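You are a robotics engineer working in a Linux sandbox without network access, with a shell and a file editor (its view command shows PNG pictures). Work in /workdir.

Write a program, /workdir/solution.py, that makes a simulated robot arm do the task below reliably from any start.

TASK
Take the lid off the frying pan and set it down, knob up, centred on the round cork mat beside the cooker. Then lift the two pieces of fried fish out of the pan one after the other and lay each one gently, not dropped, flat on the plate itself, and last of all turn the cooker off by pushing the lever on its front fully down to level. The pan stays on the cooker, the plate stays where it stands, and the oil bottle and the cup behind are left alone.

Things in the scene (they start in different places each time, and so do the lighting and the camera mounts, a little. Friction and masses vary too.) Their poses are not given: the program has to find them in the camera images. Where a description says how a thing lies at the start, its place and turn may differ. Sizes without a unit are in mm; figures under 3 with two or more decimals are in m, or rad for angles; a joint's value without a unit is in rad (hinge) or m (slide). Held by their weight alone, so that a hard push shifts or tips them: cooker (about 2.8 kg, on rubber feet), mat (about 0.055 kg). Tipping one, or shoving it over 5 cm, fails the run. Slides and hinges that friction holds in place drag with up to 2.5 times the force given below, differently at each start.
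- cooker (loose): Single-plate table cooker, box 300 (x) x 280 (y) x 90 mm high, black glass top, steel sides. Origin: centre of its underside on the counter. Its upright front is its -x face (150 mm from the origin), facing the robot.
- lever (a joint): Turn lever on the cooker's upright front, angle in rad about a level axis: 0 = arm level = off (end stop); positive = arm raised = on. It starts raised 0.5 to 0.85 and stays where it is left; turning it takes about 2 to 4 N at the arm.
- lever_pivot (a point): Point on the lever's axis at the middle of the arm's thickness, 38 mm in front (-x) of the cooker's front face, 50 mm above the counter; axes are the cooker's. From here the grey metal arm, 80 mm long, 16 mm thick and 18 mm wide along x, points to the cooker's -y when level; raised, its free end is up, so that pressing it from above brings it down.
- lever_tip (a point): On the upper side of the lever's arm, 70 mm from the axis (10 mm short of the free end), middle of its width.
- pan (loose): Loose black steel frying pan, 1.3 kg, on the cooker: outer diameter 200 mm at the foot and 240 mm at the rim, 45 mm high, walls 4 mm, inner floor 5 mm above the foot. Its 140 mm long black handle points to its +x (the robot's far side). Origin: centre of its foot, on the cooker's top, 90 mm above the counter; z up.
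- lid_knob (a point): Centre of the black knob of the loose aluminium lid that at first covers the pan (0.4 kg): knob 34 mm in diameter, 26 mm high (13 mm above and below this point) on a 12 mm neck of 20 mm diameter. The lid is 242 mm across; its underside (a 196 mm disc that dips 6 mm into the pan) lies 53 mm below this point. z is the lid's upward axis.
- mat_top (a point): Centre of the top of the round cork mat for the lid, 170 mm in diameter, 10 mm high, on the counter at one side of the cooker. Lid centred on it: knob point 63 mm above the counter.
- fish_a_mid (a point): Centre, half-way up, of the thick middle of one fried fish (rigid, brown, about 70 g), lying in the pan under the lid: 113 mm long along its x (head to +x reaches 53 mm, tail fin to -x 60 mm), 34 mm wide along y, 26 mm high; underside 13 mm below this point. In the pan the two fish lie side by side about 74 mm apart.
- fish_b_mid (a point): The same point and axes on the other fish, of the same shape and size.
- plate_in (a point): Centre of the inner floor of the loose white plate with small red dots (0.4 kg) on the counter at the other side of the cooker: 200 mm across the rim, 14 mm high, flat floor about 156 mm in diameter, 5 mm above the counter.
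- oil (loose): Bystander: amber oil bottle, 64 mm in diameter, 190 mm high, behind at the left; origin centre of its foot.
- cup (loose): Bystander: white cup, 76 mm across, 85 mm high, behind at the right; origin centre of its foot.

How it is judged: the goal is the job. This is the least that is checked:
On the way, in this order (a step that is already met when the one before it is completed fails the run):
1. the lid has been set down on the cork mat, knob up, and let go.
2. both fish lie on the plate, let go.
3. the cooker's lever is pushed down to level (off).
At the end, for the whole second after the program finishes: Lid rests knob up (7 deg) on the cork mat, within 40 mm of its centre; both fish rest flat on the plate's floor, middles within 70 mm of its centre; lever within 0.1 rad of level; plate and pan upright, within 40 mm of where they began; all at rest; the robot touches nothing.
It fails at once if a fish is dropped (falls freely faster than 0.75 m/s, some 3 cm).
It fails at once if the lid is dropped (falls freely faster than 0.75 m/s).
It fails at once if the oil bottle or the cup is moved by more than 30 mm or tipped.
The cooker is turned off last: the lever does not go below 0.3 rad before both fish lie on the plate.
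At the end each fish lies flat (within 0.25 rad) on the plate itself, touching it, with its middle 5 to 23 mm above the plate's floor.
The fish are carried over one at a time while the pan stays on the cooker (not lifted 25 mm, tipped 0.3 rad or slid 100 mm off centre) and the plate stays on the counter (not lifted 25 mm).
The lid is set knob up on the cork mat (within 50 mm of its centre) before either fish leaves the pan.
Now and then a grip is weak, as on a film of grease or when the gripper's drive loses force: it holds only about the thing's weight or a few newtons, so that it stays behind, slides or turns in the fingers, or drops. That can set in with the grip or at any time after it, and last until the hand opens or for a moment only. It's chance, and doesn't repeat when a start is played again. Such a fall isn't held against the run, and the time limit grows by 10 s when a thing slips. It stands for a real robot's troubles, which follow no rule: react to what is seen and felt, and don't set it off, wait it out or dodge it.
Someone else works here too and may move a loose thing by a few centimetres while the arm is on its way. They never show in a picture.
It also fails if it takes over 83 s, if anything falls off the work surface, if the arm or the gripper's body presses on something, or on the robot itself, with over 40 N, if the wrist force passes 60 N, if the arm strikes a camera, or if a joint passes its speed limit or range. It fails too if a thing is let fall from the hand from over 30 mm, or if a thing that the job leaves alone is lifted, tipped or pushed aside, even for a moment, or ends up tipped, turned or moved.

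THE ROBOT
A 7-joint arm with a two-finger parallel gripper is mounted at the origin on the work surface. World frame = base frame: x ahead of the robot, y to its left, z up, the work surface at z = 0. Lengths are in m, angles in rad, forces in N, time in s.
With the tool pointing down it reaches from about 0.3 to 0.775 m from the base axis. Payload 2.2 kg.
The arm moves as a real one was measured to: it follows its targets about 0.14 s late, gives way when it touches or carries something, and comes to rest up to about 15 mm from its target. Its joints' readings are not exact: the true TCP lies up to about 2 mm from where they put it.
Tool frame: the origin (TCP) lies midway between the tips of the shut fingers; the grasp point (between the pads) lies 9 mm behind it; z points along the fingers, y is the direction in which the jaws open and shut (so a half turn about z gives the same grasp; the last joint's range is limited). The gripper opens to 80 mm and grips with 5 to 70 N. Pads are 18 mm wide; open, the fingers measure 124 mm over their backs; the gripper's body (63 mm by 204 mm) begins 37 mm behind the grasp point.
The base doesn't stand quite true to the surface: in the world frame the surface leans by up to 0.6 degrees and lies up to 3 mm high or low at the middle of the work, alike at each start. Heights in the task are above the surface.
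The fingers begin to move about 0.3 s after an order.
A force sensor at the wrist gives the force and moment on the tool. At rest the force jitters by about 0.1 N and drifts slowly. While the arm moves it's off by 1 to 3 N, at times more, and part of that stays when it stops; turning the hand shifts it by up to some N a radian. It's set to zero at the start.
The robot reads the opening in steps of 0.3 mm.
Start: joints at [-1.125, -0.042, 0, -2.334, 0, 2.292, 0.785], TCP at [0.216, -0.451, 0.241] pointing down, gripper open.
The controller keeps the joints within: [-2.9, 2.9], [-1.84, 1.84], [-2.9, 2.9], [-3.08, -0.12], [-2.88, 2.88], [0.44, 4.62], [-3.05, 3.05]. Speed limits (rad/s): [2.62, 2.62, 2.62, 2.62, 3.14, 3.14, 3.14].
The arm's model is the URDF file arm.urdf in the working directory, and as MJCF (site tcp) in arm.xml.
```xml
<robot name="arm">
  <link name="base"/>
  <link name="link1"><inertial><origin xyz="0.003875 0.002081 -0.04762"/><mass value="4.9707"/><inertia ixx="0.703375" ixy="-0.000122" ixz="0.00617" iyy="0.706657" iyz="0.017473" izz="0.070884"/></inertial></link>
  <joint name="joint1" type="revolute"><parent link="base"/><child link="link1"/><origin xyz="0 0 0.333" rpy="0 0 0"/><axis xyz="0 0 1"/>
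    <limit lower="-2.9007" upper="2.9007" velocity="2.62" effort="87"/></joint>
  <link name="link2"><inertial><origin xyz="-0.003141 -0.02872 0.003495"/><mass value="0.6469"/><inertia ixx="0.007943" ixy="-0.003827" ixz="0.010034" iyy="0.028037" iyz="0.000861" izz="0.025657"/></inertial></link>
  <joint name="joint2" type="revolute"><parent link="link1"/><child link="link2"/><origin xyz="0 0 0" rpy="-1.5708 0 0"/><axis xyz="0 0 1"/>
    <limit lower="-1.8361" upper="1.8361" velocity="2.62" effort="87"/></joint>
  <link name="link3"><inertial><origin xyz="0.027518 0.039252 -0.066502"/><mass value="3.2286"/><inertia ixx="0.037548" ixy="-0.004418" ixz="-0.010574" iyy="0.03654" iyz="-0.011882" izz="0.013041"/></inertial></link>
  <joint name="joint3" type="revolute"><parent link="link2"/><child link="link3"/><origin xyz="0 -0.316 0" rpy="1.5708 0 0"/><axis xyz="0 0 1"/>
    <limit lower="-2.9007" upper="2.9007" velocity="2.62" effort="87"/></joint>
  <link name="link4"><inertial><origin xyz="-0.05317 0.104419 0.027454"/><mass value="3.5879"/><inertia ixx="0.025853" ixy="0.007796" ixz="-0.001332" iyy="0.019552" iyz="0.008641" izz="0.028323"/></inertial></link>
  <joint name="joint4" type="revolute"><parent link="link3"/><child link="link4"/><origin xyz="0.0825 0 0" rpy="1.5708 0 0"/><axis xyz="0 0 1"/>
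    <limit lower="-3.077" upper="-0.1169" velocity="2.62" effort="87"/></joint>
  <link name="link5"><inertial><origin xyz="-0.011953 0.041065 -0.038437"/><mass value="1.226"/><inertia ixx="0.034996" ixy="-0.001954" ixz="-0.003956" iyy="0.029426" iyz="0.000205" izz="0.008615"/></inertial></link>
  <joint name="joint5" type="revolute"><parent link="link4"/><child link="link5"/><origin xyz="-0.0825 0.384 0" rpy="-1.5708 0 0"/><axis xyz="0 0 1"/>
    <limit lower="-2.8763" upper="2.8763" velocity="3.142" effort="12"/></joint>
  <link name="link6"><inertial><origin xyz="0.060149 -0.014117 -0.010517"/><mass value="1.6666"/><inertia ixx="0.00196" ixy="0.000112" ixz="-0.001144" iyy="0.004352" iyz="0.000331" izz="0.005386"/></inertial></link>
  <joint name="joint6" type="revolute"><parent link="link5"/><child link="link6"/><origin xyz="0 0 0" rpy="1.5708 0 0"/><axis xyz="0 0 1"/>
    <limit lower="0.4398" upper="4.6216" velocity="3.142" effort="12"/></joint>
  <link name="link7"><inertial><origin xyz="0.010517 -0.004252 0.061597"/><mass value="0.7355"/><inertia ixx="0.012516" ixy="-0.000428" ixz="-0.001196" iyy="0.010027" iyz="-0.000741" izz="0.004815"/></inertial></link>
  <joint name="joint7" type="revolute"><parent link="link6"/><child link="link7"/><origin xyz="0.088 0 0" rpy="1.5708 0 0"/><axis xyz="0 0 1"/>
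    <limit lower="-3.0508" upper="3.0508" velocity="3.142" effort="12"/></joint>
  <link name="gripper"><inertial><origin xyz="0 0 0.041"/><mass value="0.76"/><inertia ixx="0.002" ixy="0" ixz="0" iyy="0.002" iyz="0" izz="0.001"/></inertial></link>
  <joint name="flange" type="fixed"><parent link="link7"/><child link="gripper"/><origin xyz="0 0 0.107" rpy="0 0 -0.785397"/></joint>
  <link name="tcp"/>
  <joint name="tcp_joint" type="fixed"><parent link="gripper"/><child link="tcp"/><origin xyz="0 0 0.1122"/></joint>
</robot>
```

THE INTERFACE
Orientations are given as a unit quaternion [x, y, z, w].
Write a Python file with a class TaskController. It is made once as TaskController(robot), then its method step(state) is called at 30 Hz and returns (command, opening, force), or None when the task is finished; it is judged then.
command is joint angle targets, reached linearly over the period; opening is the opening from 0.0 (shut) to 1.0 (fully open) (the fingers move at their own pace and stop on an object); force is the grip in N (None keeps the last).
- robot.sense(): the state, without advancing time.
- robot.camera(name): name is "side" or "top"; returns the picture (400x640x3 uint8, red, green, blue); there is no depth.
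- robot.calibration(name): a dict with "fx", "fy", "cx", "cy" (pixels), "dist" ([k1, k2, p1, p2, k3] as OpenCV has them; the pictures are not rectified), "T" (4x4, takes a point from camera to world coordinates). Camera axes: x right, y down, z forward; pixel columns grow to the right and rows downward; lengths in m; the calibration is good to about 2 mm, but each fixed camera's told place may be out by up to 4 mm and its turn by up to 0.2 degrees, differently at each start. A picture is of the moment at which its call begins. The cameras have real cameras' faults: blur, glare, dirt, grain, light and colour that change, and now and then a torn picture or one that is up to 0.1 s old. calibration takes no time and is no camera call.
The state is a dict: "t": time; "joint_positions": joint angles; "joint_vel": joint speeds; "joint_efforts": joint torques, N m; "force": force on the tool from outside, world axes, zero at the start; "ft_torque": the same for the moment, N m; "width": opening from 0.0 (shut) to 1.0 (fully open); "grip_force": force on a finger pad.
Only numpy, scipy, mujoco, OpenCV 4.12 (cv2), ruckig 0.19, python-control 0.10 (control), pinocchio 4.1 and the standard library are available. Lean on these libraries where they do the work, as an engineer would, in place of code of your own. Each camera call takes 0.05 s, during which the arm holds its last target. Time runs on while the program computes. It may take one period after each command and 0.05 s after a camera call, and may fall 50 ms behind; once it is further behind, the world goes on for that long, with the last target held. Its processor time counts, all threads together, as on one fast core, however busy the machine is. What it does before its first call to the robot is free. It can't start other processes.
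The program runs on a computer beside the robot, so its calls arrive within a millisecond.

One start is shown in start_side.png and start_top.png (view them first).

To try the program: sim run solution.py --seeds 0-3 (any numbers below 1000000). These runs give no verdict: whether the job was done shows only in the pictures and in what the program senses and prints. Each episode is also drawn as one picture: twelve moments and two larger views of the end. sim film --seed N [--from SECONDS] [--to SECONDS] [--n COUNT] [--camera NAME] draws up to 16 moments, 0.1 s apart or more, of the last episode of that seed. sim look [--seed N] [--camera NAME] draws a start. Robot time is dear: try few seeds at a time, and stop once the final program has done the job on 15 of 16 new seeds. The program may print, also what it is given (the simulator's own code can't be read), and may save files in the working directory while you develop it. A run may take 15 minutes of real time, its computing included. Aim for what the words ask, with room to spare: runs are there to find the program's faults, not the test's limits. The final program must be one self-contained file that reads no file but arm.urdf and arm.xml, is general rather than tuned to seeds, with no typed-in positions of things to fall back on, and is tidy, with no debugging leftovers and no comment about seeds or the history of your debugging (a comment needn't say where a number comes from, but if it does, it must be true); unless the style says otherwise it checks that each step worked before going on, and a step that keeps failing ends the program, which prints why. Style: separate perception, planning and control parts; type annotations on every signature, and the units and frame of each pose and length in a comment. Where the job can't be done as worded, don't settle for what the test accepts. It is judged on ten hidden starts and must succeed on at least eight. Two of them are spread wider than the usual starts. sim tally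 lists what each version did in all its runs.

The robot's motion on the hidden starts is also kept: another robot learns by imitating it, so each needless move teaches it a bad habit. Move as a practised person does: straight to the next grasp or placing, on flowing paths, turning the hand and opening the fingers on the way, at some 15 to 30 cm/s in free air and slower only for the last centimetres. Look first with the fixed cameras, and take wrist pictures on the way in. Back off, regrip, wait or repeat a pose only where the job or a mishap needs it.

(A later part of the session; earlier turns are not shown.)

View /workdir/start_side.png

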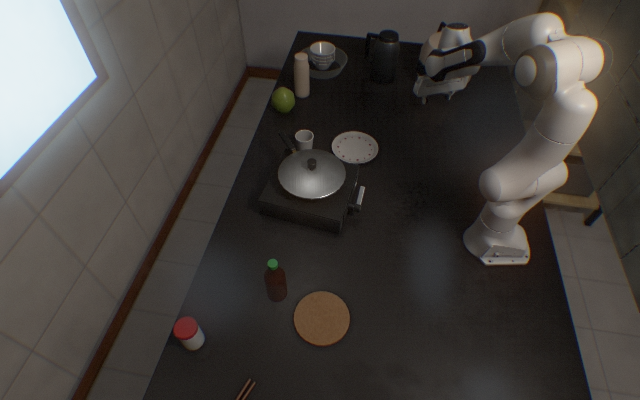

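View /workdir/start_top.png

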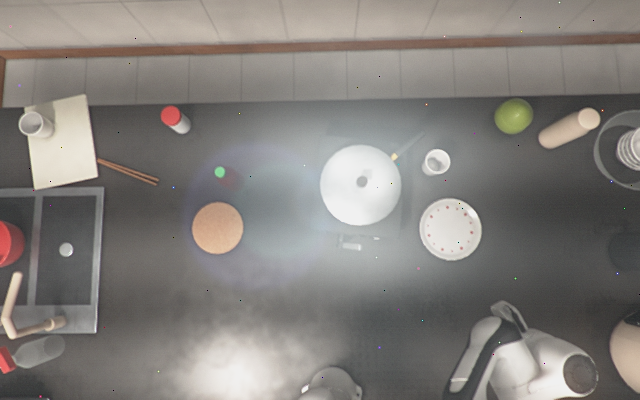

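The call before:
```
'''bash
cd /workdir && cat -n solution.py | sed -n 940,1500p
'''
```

```text
   940	        self.wanted = deque([(now, q.copy())], maxlen=4)  # time due, joint angles
   941	        self.speed = np.zeros(7)
   942	        self.integral = np.zeros(7)
   943	        self.target = q.copy()
   944	
   945	    def command(self, pose: Array, due: float, step: float, state: State, load: float, integrate: bool) -> Array:
   946	        """Joint targets (rad) for a pose due at a time (s), `step` (s) further along its route, carrying a load (N)."""
   947	        q, previous = state["joint_positions"], self.wanted[-1][1]
   948	        wanted = self.kinematics.inverse(pose, previous)
   949	        speed = (wanted - previous) / step
   950	        acceleration = np.clip((speed - self.speed) / step, -5.0, 5.0)
   951	        self.wanted.append((due, wanted))
   952	        self.speed = speed
   953	        if integrate:
   954	            times, angles = zip(*self.wanted)
   955	            error = np.array([np.interp(state["t"] - self.DELAY, times, joint) for joint in np.transpose(angles)]) - q
   956	            self.integral = np.clip(self.integral + self.INTEGRAL_GAIN * PERIOD * error, -0.07, 0.07)
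   957	        jac = self.kinematics.jacobian(q, self.FLANGE_BEHIND)
   958	        spring = self.JOINT_SPRING + jac.T @ (self.FLANGE_SPRING * jac)
   959	        damper = self.JOINT_DAMPER + jac.T @ (self.FLANGE_DAMPER * jac)
   960	        torque = (damper @ (speed + acceleration * step / 2) + self.kinematics.inertia_torque(q, acceleration)
   961	                  + self.FRICTION * np.tanh(speed / 0.02) + self.FRICTION_BIAS + load * jac[2])
   962	        change = wanted + np.linalg.solve(spring, torque) + self.integral - self.target
   963	        change *= min(1.0, self.MAX_SPEED * PERIOD / max(np.abs(change).max(), 1e-9))
   964	        self.target = np.clip(self.target + change, JOINT_LOW, JOINT_HIGH)
   965	        return self.target
   966	
   967	
   968	class Arm:
   969	    """The arm and gripper as the task sees them: routes and finger orders go in, what is felt comes out."""
   970	
   971	    def __init__(self, kinematics: Kinematics, state: State) -> None:
   972	        self.kinematics = kinematics
   973	        self.state = state
   974	        self.reference = Reference(kinematics.pose(state["joint_positions"]))
   975	        self.servo = Servo(kinematics, state["joint_positions"], state["t"])
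   976	        self.opening = FULL_OPENING  # m, ordered
   977	        self.grip = 20.0  # N, ordered
   978	        self.load = 0.0  # N
   979	        self.touching = False
   980	        self.pause_next = False  # a picture will be taken after the next command
   981	        self.due = state["t"]  # s, when the last command's pose was to be reached
   982	        self.past: deque[State] = deque([state], maxlen=30)
   983	
   984	    def observe(self, state: State) -> None:
   985	        self.state = state
   986	        self.past.append(state)
   987	
   988	    def command(self, now: float) -> tuple[Array, float, float]:
   989	        """The next period's command at a time (s). Before a picture it leads by half the pause, to keep the pace even."""
   990	        due = now + PERIOD + (0.025 if self.pause_next else 0.0)
   991	        step = float(np.clip(due - self.due, PERIOD, 2.5 * PERIOD))
   992	        self.due, self.pause_next = due, False
   993	        self.reference.advance(step)
   994	        target = self.servo.command(self.reference.pose, due, step, self.state, self.load, not self.touching)
   995	        return target, self.opening / FULL_OPENING, self.grip
   996	
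   997	    def follow(self, route: Array) -> None:
   998	        """Set out on a route: rows of pose and speed (m/s)."""
   999	        self.touching = False
  1000	        self.reference.follow(route)
  1001	
  1002	    def stop_on_contact(self) -> None:
  1003	        """Stop at once, and press no harder."""
  1004	        self.touching = True
  1005	        self.reference.stop_at(self.reference.pose)
  1006	
  1007	    @property
  1008	    def time(self) -> float:
  1009	        return self.state["t"]
  1010	
  1011	    @property
  1012	    def tcp(self) -> Array:
  1013	        """Measured TCP position (m, world)."""
  1014	        return self.kinematics.forward(self.state["joint_positions"])[0]
  1015	
  1016	    @property
  1017	    def width(self) -> float:
  1018	        """Measured opening (m)."""
  1019	        return self.state["width"] * FULL_OPENING
  1020	
  1021	    @property
  1022	    def grip_is_weak(self) -> bool:
  1023	        """Whether the pads press with much less than the ordered force."""
  1024	        return self.state["grip_force"] < 0.3 * self.grip
  1025	
  1026	    @property
  1027	    def resting(self) -> bool:
  1028	        """Whether the reference has all but reached the end of its route."""
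  1029	        return self.reference.at_end and np.abs(self.reference.pose - self.reference.lead).max() < 0.0005
  1030	
  1031	    def usual_lift(self) -> float:
  1032	        """Upward force (N) on the hand over the last second."""
  1033	        return float(np.median([state["force"][2] for state in self.past]))
  1034	
  1035	    def lasting_lift(self) -> float:
  1036	        """Upward force (N) on the hand that has lasted two readings."""
  1037	        return float(min(self.past[-1]["force"][2], self.past[-2]["force"][2]))
  1038	
  1039	    def blockers(self, load: Outline | None) -> list[Blocker]:
  1040	        """What the arm hides in a picture taken now, which may be 0.1 s old."""
  1041	        now, before = (self.kinematics.blockers(state["joint_positions"], self.width, load)
  1042	                       for state in (self.state, self.past[max(len(self.past) - 3, 0)]))
  1043	        return [(np.vstack([a, b]), radius) for (a, radius), (b, _) in zip(now, before)]
  1044	
  1045	
  1046	# ---------------------------------------------------------------------------------------------------------------
  1047	# The task: each step is a generator that yields once a period
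  1048	# ---------------------------------------------------------------------------------------------------------------
  1049	
  1050	Steps = Generator[None, None, Any]
  1051	
  1052	TRIES = 4  # for each kind of mishap
  1053	LID_GRIP = 45.0  # N
  1054	FISH_GRIP = 20.0  # N
  1055	LID_WEIGHT = 3.8  # N
  1056	SET_DOWN_FORCE = 2.5  # N
  1057	BUMP_FORCE = 9.0  # N
  1058	END_STOP_FORCE = 6.0  # N on top of the lever's drag
  1059	JAM_FORCE = 20.0  # N, well above the lever's drag
  1060	
  1061	
  1062	class TaskController:
  1063	    """Runs the job, one period for each call of step."""
  1064	
  1065	    def __init__(self, robot: Any) -> None:
  1066	        cv2.setNumThreads(1)
  1067	        kinematics = Kinematics()
  1068	        self.robot = robot
  1069	        self.cameras = [Camera(name, robot.calibration(name)) for name in CAMERAS]
  1070	        self.last_camera = 0
  1071	        self.arm = Arm(kinematics, robot.sense())
  1072	        self.scene: Scene | None = None
  1073	        self.held: Thing | None = None
  1074	        self.held_width = 0.0  # m
  1075	        self.grasp = self.arm.reference.lead  # hand pose in which the held thing was taken
  1076	        self.fallen: set[Thing] = set()  # slipped from the hand, and not laid down since
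  1077	        self.on_edge: set[Thing] = set()  # fish that were felt to stand on their narrow side
  1078	        self.job = self.run()
  1079	
  1080	    def step(self, state: State) -> tuple[Array, float, float] | None:
  1081	        self.arm.observe(state)
  1082	        try:
  1083	            next(self.job)
  1084	        except StopIteration:
  1085	            return None
  1086	        return self.arm.command(self.robot.sense()["t"])
  1087	
  1088	    def run(self) -> Steps:
  1089	        """Work on from whatever state things are in, until the job is done or one mishap keeps coming back."""
  1090	        mishaps: Counter[str] = Counter()
  1091	        while True:
  1092	            try:
  1093	                return (yield from self.work())
  1094	            except Mishap as mishap:
  1095	                mishaps[str(mishap)] += 1
  1096	                if mishap.final or mishaps[str(mishap)] == TRIES:
  1097	                    print(f"Stopped at {self.arm.time:.1f} s after {TRIES} tries: {mishap}")
  1098	                    return None
  1099	                print(f"Trying again at {self.arm.time:.1f} s: {mishap}")
  1100	                yield from self.recover()
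  1101	
  1102	    def work(self) -> Steps:
  1103	        """The job in its order, skipping what is already done."""
  1104	        scene = self.scene = self.scene or survey(self.look())
  1105	        if not scene.lid.confirmed:
  1106	            yield from self.find_lid_again()
  1107	        if not lid_on_mat(scene):
  1108	            yield from self.move_lid()
  1109	        if not scene.fish:
  1110	            yield from self.stand_aside(scene.pan.pose)
  1111	            scene.fish = find_fish_in_pan(self.look(), scene)
  1112	        for fish in sorted(scene.fish, key=lambda fish: fish not in self.fallen):
  1113	            if not fish.confirmed:
  1114	                yield from self.find_fish_again(fish)
  1115	        while waiting := [fish for fish in scene.fish if not self.laid(fish)]:
  1116	            yield from self.move_fish(next_fish(scene, waiting, self.arm.reference.lead))
  1117	        yield from self.turn_off()
  1118	
  1119	    def laid(self, fish: Thing) -> bool:
  1120	        """Whether a fish may stay as it is. One that fell onto the plate is laid anew if the hand has room."""
  1121	        return served(self.scene, fish) and (fish not in self.fallen or grasp_room(self.scene, fish, fish.pose) < 0)
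  1122	
  1123	    # ----- Looking
  1124	
  1125	    @property
  1126	    def load(self) -> Outline | None:
  1127	        return self.held.outline if self.held else None
  1128	
  1129	    def look(self) -> list[View]:
  1130	        """Views from both cameras with the arm at rest: the median of three pictures, against grain and tears."""
  1131	        views = []
  1132	        for camera in self.cameras:
  1133	            a, b, c = (self.robot.camera(camera.name) for _ in range(3))
  1134	            median = np.maximum(np.minimum(a, b), np.minimum(np.maximum(a, b), c))
  1135	            views.append(View(camera, median, self.arm.blockers(self.load)))
  1136	        return views
  1137	
  1138	    def shares_in_view(self, things: Sequence[Thing], blockers: Sequence[Blocker], slack: float = 0.0) -> Array:
  1139	        """How much of each thing's outline (rows) each camera (columns) sees, with its place known to `slack` (m)."""
  1140	        return np.transpose([shares_in_view(camera, things, blockers, slack) for camera in self.cameras])
  1141	
  1142	    def track(self, thing: Thing, views: Sequence[View]) -> bool:
  1143	        """Update a thing from views. True if it has moved."""
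  1144	        return self.scene.track(thing, views, self.held)
  1145	
  1146	    def glance(self, target: Thing, others: Sequence[Thing]) -> Steps:
  1147	        """One picture on the move, if a camera sees the target or another, unconfirmed thing. True if the target moved."""
  1148	        things = [target, *(thing for thing in others if not thing.confirmed)]
  1149	        blockers = self.arm.blockers(self.load)
  1150	        shares = self.shares_in_view(things, blockers)
  1151	        if not target.outline.least_view:
  1152	            shares[0] = self.shares_in_view([target], blockers, 0.025)
  1153	        shares[0] *= shares[0] > max(target.outline.least_view, ENOUGH_IN_VIEW)
  1154	        shares[1:] *= shares[1:] > 0.75
  1155	        if not shares.any():
  1156	            return False
  1157	        worth = shares.sum(axis=0) + shares[0]
  1158	        worth[self.last_camera] *= 0.85
  1159	        self.last_camera = int(np.argmax(worth))
  1160	        camera = self.cameras[self.last_camera]
  1161	        self.arm.pause_next = True
  1162	        yield
  1163	        view = View(camera, self.robot.camera(camera.name), self.arm.blockers(self.load))
  1164	        moved = [thing for thing, share in zip(things, shares[:, self.last_camera]) if share and self.track(thing, [view])]
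  1165	        return target in moved
  1166	
  1167	    def confirm(self, things: Sequence[Thing]) -> Steps:
  1168	        """Stop and look for those of the things that were not seen on the way."""
  1169	        unseen = [thing for thing in things if not thing.confirmed]
  1170	        if unseen:
  1171	            yield from self.settle()
  1172	            views = self.look()
  1173	            for thing in unseen:
  1174	                self.track(thing, views)
  1175	
  1176	    def stand_aside(self, place: Array) -> Steps:
  1177	        """Move no further than it takes for the cameras to see all round a place (m, world)."""
  1178	        kinematics, q = self.arm.kinematics, self.arm.state["joint_positions"]
  1179	
  1180	        def seen_from(pose: Array) -> float:
  1181	            blockers = kinematics.blockers(kinematics.inverse(pose, kinematics.inverse(pose, q)), self.arm.width, None)
  1182	            return min(self.shares_in_view([Thing(LID, make_pose(place[:3]))], blockers).sum(), 1.8)
  1183	
  1184	        lookout = max(lookout_poses(self.arm.reference.lead), key=seen_from)
  1185	        yield from self.travel(lambda: lookout, None)
  1186	        yield from self.settle()
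  1187	
  1188	    def find_again(self, thing: Thing, name: str, finder: Callable[[Sequence[View], float], Sighting]) -> Steps:
  1189	        """Find a lost thing with finder(views, reach in m), standing aside only if it cannot be made out from here."""
  1190	        sighting = finder(self.look(), 0.18)
  1191	        if not sighting.beyond_doubt(thing.pose):
  1192	            yield from self.stand_aside(thing.pose)
  1193	            sighting = finder(self.look(), 0.3)
  1194	        thing.pose, thing.confirmed = required(sighting, name), True
  1195	
  1196	    def find_lid_again(self) -> Steps:
  1197	        def finder(views: Sequence[View], reach: float) -> Sighting:
  1198	            self.track(self.scene.mat, views)
  1199	            return find_lid(views, self.scene.lid.pose, reach)
  1200	
  1201	        yield from self.find_again(self.scene.lid, "lid", finder)
  1202	
  1203	    def find_fish_again(self, fish: Thing) -> Steps:
  1204	        def finder(views: Sequence[View], reach: float) -> Sighting:
  1205	            other = self.scene.other_fish(fish)
  1206	            for thing in (self.scene.plate, self.scene.pan, other):
  1207	                self.track(thing, views)
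  1208	            return find_fallen_fish(views, self.scene, fish.pose, reach, [other.pose] if other.confirmed else [])
  1209	
  1210	        yield from self.find_again(fish, "fish", finder)
  1211	
  1212	    # ----- Moving
  1213	
  1214	    def feel(self, usual: float, limit: float) -> bool:
  1215	        """Watch the grip. True, with the arm stopped, if the upward force is `limit` (N) above its usual value (N)."""
  1216	        if self.held and self.arm.width < self.held_width - 0.011:
  1217	            raise Mishap("lost hold of the " + ("lid" if self.load is LID else "fish"))
  1218	        if self.arm.lasting_lift() - usual > limit or self.arm.state["force"][2] - usual > 2 * limit + BUMP_FORCE:
  1219	            self.arm.stop_on_contact()
  1220	            return True
  1221	        return False
  1222	
  1223	    def travel(self, goal: Callable[[], Array], end_speed: float | None, target: Thing | None = None,
  1224	               others: Sequence[Thing] = (), opening: float | None = None) -> Steps:
  1225	        """Go to the hand pose goal(), which is asked anew whenever the target is seen to move.
  1226	
  1227	        Other things are looked for on the way, and the fingers take an opening (m) once they are clear. Returns True
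  1228	        while the hand is still moving in, or False if it met something first.
  1229	        """
  1230	        arm = self.arm
  1231	
  1232	        def set_out(moving_in: bool) -> None:
  1233	            parts, obstacles = hand_parts(max(arm.width, opening or 0.0), self.load), obstacles_in(self.scene, self.held)
  1234	            arm.follow(plan_route(arm.reference.lead, goal(), parts, obstacles, end_speed, moving_in))
  1235	
  1236	        start, usual = arm.tcp, arm.usual_lift()
  1237	        set_out(False)
  1238	        next_glance = arm.time + 0.6
  1239	        under_way, may_regrip = False, self.held is not None
  1240	        while not arm.reference.at_end:
  1241	            yield
  1242	            to_go = np.linalg.norm(arm.tcp - arm.reference.route[-1, :3])
  1243	            under_way = under_way or np.linalg.norm(arm.tcp - start) > 0.02
  1244	            if opening is not None and under_way:
  1245	                arm.opening = opening
  1246	            if to_go > 0.03:
  1247	                usual = arm.usual_lift()
  1248	            if self.feel(usual, BUMP_FORCE if under_way else 2 * JAM_FORCE):
  1249	                return False
  1250	            if may_regrip and arm.grip_is_weak and np.linalg.norm(arm.tcp - self.grasp[:3]) < 0.008:
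  1251	                yield from self.regrip()
  1252	                may_regrip, next_glance = False, arm.time + 0.6
  1253	                set_out(False)
  1254	            if target and arm.time >= next_glance and to_go > 0.035:
  1255	                moved = yield from self.glance(target, others)
  1256	                next_glance = arm.time + (0.1 if moved else 0.2 if to_go < 0.25 else 0.45)
  1257	                if moved:
  1258	                    set_out(True)
  1259	        return True
  1260	
  1261	    def regrip(self) -> Steps:
  1262	        """The grip has gone weak with the load barely lifted: open the fingers and close them again."""
  1263	        arm, thing, load = self.arm, self.held, self.arm.load
  1264	        print(f"Gripping again at {arm.time:.1f} s: the grip went weak")
  1265	        arm.stop_on_contact()
  1266	        arm.follow(np.r_[self.grasp, TOUCH_SPEED][None])
  1267	        arm.opening, arm.load = self.held_width + 0.01, 0.0
  1268	        yield from self.let_go(thing.pose)
  1269	        yield from self.settle()
  1270	        yield from self.close_on(thing, arm.grip)
  1271	        arm.load = load
  1272	
  1273	    def settle(self) -> Steps:
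  1274	        while not self.arm.resting:
  1275	            yield
  1276	
  1277	    def recover(self) -> Steps:
  1278	        """After a mishap: stop, and open the fingers if they have lost their load or closed on it badly."""
  1279	        arm = self.arm
  1280	        usual, halt = arm.usual_lift(), arm.reference.lead.copy()
  1281	        halt[2] = max(halt[2], arm.tcp[2] + 0.01)
  1282	        arm.follow(np.r_[halt, FREE_SPEED][None])
  1283	        if self.held:
  1284	            self.held.pose = make_pose([*arm.tcp[:2], self.scene.ground(arm.tcp) + FISH_HEIGHT / 2], self.held.pose[3])
  1285	            self.held.confirmed = False
  1286	            self.fallen.add(self.held)
  1287	            self.held, arm.load = None, 0.0
  1288	            arm.opening = min(max(self.held_width + 0.012, 0.05), FULL_OPENING)
  1289	        ordered = arm.time
  1290	        yield
  1291	        while not arm.resting or (arm.width < arm.opening - 0.008 and arm.time < ordered + 1.5):
  1292	            yield
  1293	            self.feel(usual, JAM_FORCE)
  1294	
  1295	    def pick(self, thing: Thing, grasp: Callable[[], Array], opening: float, others: Sequence[Thing] = ()) -> Steps:
  1296	        """Reach for a thing, with the fingers at an opening (m), until it is time to close them."""
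  1297	        arm = self.arm
  1298	        free = yield from self.travel(grasp, REACH_SPEED, thing, others, opening)
  1299	        usual, goal = arm.usual_lift(), grasp()
  1300	        while free and not arm.resting and np.linalg.norm(arm.tcp - goal[:3]) > 0.012:
  1301	            yield
  1302	            free = not self.feel(usual, BUMP_FORCE)
  1303	        if np.linalg.norm(arm.tcp - goal[:3]) > 0.012:
  1304	            thing.confirmed = False
  1305	            raise Mishap("the fingers met something short of the grasp")
  1306	
  1307	    def close_on(self, thing: Thing, grip: float) -> Steps:
  1308	        """Close the fingers with a grip (N), and check by their opening that they hold the thing."""
  1309	        arm = self.arm
  1310	        arm.opening, arm.grip = 0.0, grip
  1311	        ordered, usual = arm.time, arm.usual_lift()
  1312	        while arm.time < ordered + 0.45 or abs(arm.past[-3]["width"] - arm.state["width"]) > 0.005:
  1313	            yield
  1314	            arm.touching = arm.touching or arm.state["grip_force"] > 2.0 or self.feel(usual, BUMP_FORCE)
  1315	        self.held, self.held_width, self.grasp = thing, arm.width, arm.reference.lead
  1316	        if not 0.022 < arm.width < 0.04:
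  1317	            raise Mishap("the fingers did not close on the thing as they should")
  1318	
  1319	    def touch_down(self, goal: Callable[[], Array], support: Thing | None = None, opening: float | None = None) -> Steps:
  1320	        """Travel to the hand pose goal() and on, slowly, until something is felt. True if that was near the goal."""
  1321	        arm = self.arm
  1322	        free = yield from self.travel(lambda: goal() + np.r_[0.011 * UP, 0, 0, 0], 0.12, support, opening=opening)
  1323	        end, usual = goal(), arm.usual_lift()
  1324	        if not free and level_distance(arm.tcp, end) > 0.015:
  1325	            return False
  1326	        onward = np.r_[end - np.r_[0.012 * UP, 0, 0, 0], TOUCH_SPEED][None]
  1327	        arm.follow(onward)
  1328	        while not arm.resting:
  1329	            yield
  1330	            early = arm.tcp[2] > end[2] + 0.006  # a load that has turned or slid in the fingers is pressed flat
  1331	            if self.feel(usual, BUMP_FORCE if early else SET_DOWN_FORCE):
  1332	                if not early or arm.lasting_lift() - usual > BUMP_FORCE:
  1333	                    return arm.tcp[2] < end[2] + 0.045
  1334	                arm.follow(onward)
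  1335	        return False
  1336	
  1337	    def place(self, placing: Callable[[], Array], support: Thing, opening: float) -> Steps:
  1338	        """Carry the held thing to a support, lower it until it rests, and order the fingers to an opening (m)."""
  1339	        for _ in range(TRIES):
  1340	            if (yield from self.touch_down(placing, support)):
  1341	                self.arm.load, self.arm.opening = 0.0, opening
  1342	                yield
  1343	                return
  1344	            self.track(support, self.look())
  1345	        raise Mishap("the load does not come to rest where it should", final=True)
  1346	
  1347	    def let_go(self, pose: Array) -> Steps:
  1348	        """Wait for the opening fingers to part from the held thing, which is then believed to have a pose."""
  1349	        ordered = self.arm.time
  1350	        while self.arm.width < self.held_width + 0.003:
  1351	            if self.arm.time > ordered + 2.0:
  1352	                raise Mishap("the fingers do not open")
  1353	            yield
  1354	        self.held.pose, self.held.confirmed = pose, False
  1355	        self.fallen.discard(self.held)
  1356	        self.held = None
  1357	
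  1358	    # ----- The steps of the job
  1359	
  1360	    def move_lid(self) -> Steps:
  1361	        """Take the lid by its knob, set it on the mat, and find the fish while the fingers open."""
  1362	        scene, arm, lid = self.scene, self.arm, self.scene.lid
  1363	        yaw = np.arctan2(lid.pose[1], lid.pose[0])
  1364	        yield from self.pick(lid, lambda: knob_grasp(lid.pose, yaw), 0.07)
  1365	        yield from self.close_on(lid, LID_GRIP)
  1366	        arm.load = LID_WEIGHT
  1367	        yield from self.place(lambda: lid_placing(scene, yaw), scene.mat, 0.06)
  1368	        views = self.look()
  1369	        self.track(scene.lever, views)
  1370	        yield from self.let_go(make_pose([*arm.tcp[:2], MAT_TOP + LID_RIM]))
  1371	        scene.fish = scene.fish or find_fish_in_pan(views, scene)
  1372	
  1373	    def drag_fish(self, fish: Thing) -> Steps:
  1374	        """Draw a fish that is hemmed in, or stands on its narrow side, to where it lies flat and free."""
  1375	        arm = self.arm
  1376	        drag = fish_drag(self.scene, fish, fish in self.on_edge, arm.reference.lead[3])
  1377	        fish.confirmed = False
  1378	        if drag is None:
  1379	            raise Mishap("a fish lies where the hand can neither take nor drag it")
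  1380	        start, end = drag
  1381	        if not (yield from self.touch_down(lambda: start, opening=0.0)):
  1382	            raise Mishap("the fingers did not meet the back of a fish")
  1383	        arm.follow(np.r_[end[:2], arm.tcp[2] - 0.005, end[3:], REACH_SPEED][None])
  1384	        arm.touching = True
  1385	        yield from self.settle()
  1386	        self.on_edge.discard(fish)
  1387	        fish.pose = fish.pose + end - start
  1388	        yield from self.find_fish_again(fish)
  1389	
  1390	    def move_fish(self, fish: Thing) -> Steps:
  1391	        """Once the lid is seen on the mat, take a fish across its middle and lay it on the plate."""
  1392	        scene, arm = self.scene, self.arm
  1393	        other = scene.other_fish(fish)
  1394	        if fish in self.on_edge or grasp_room(scene, fish, fish.pose) < 0:
  1395	            yield from self.drag_fish(fish)
  1396	            if grasp_room(scene, fish, fish.pose) < 0:
  1397	                raise Mishap("a fish is still hemmed in")
  1398	        yaw, opening = arm.reference.lead[3], fish_opening(scene, fish)
  1399	        yield from self.pick(fish, lambda: fish_grasp(scene, fish.pose, yaw), opening, [scene.lid, other])
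  1400	        yield from self.confirm([scene.lid])
  1401	        if not (scene.lid.confirmed and lid_on_mat(scene)):
  1402	            raise Mishap("the lid is not seen on the mat")
  1403	        yield from self.close_on(fish, FISH_GRIP)
  1404	        if self.held_width < (FISH_WIDTH + FISH_HEIGHT) / 2:
  1405	            self.on_edge.add(fish)
  1406	            raise Mishap("a fish stands on its narrow side")
  1407	        rise = self.grasp[2] - fish.pose[2] + FISH_HEIGHT / 2
  1408	        goal, plate = fish_placing(scene, fish, rise, self.grasp), scene.plate.pose
  1409	
  1410	        def placing() -> Array:
  1411	            shift = scene.plate.pose - plate
  1412	            return fish_placing(scene, fish, rise, goal + shift) if shift.any() else goal
  1413	
  1414	        yield from self.place(placing, scene.plate, self.held_width + 0.012)
  1415	        views = self.look()
  1416	        for thing in (scene.lever, scene.pan, other):
  1417	            self.track(thing, views)
  1418	        yield from self.let_go(make_pose([*arm.tcp[:2], PLATE_FLOOR + FISH_HEIGHT / 2], arm.reference.lead[3]))
  1419	
  1420	    def turn_off(self) -> Steps:
  1421	        """Once both fish are seen on the plate, press the lever down until its end stop is felt at level."""
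  1422	        scene, arm, lever = self.scene, self.arm, self.scene.lever
  1423	        yaw, start_angle = arm.reference.lead[3], float(np.clip(0.2 - lever.pose[5], 0.6, 1.05))
  1424	        for fish in scene.fish:
  1425	            fish.confirmed = False
  1426	        free = yield from self.travel(lambda: lever_contact(lever.pose, start_angle, yaw), 0.12, lever, scene.fish, 0.0)
  1427	        if not free:
  1428	            raise Mishap("the fingers met something above the lever")
  1429	        for fish in scene.fish:
  1430	            fish.confirmed = fish.confirmed and served(scene, fish)
  1431	        yield from self.confirm(scene.fish)
  1432	        if not all(fish.confirmed and served(scene, fish) for fish in scene.fish):
  1433	            raise Mishap("the fish are not both seen on the plate")
  1434	        unloaded, level = arm.usual_lift(), PIVOT_HEIGHT + LEVER_HALF_THICKNESS
  1435	        arm.follow(lever_route(lever.pose, start_angle, yaw))
  1436	        stopped = False
  1437	        while not stopped and not arm.resting:
  1438	            yield
  1439	            near_level = arm.tcp[2] < level + 0.004
  1440	            stopped = self.feel(unloaded, JAM_FORCE) or (near_level and self.feel(arm.usual_lift(), END_STOP_FORCE))
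  1441	        off = stopped and level - 0.009 < arm.tcp[2] < level + 0.004
  1442	        arm.follow(np.r_[arm.reference.lead + np.r_[0.06 * UP, 0, 0, 0], LIFT_SPEED][None])
  1443	        yield from self.settle()
  1444	        if not off:
  1445	            yield from self.stand_aside(lever.pose)
  1446	            lever.pose = required(find_lever(self.look(), scene.pan.pose, (0.1, 0.35, 0.6, 0.8)), "lever")
  1447	            raise Mishap("the lever was not felt to stop at level")
```

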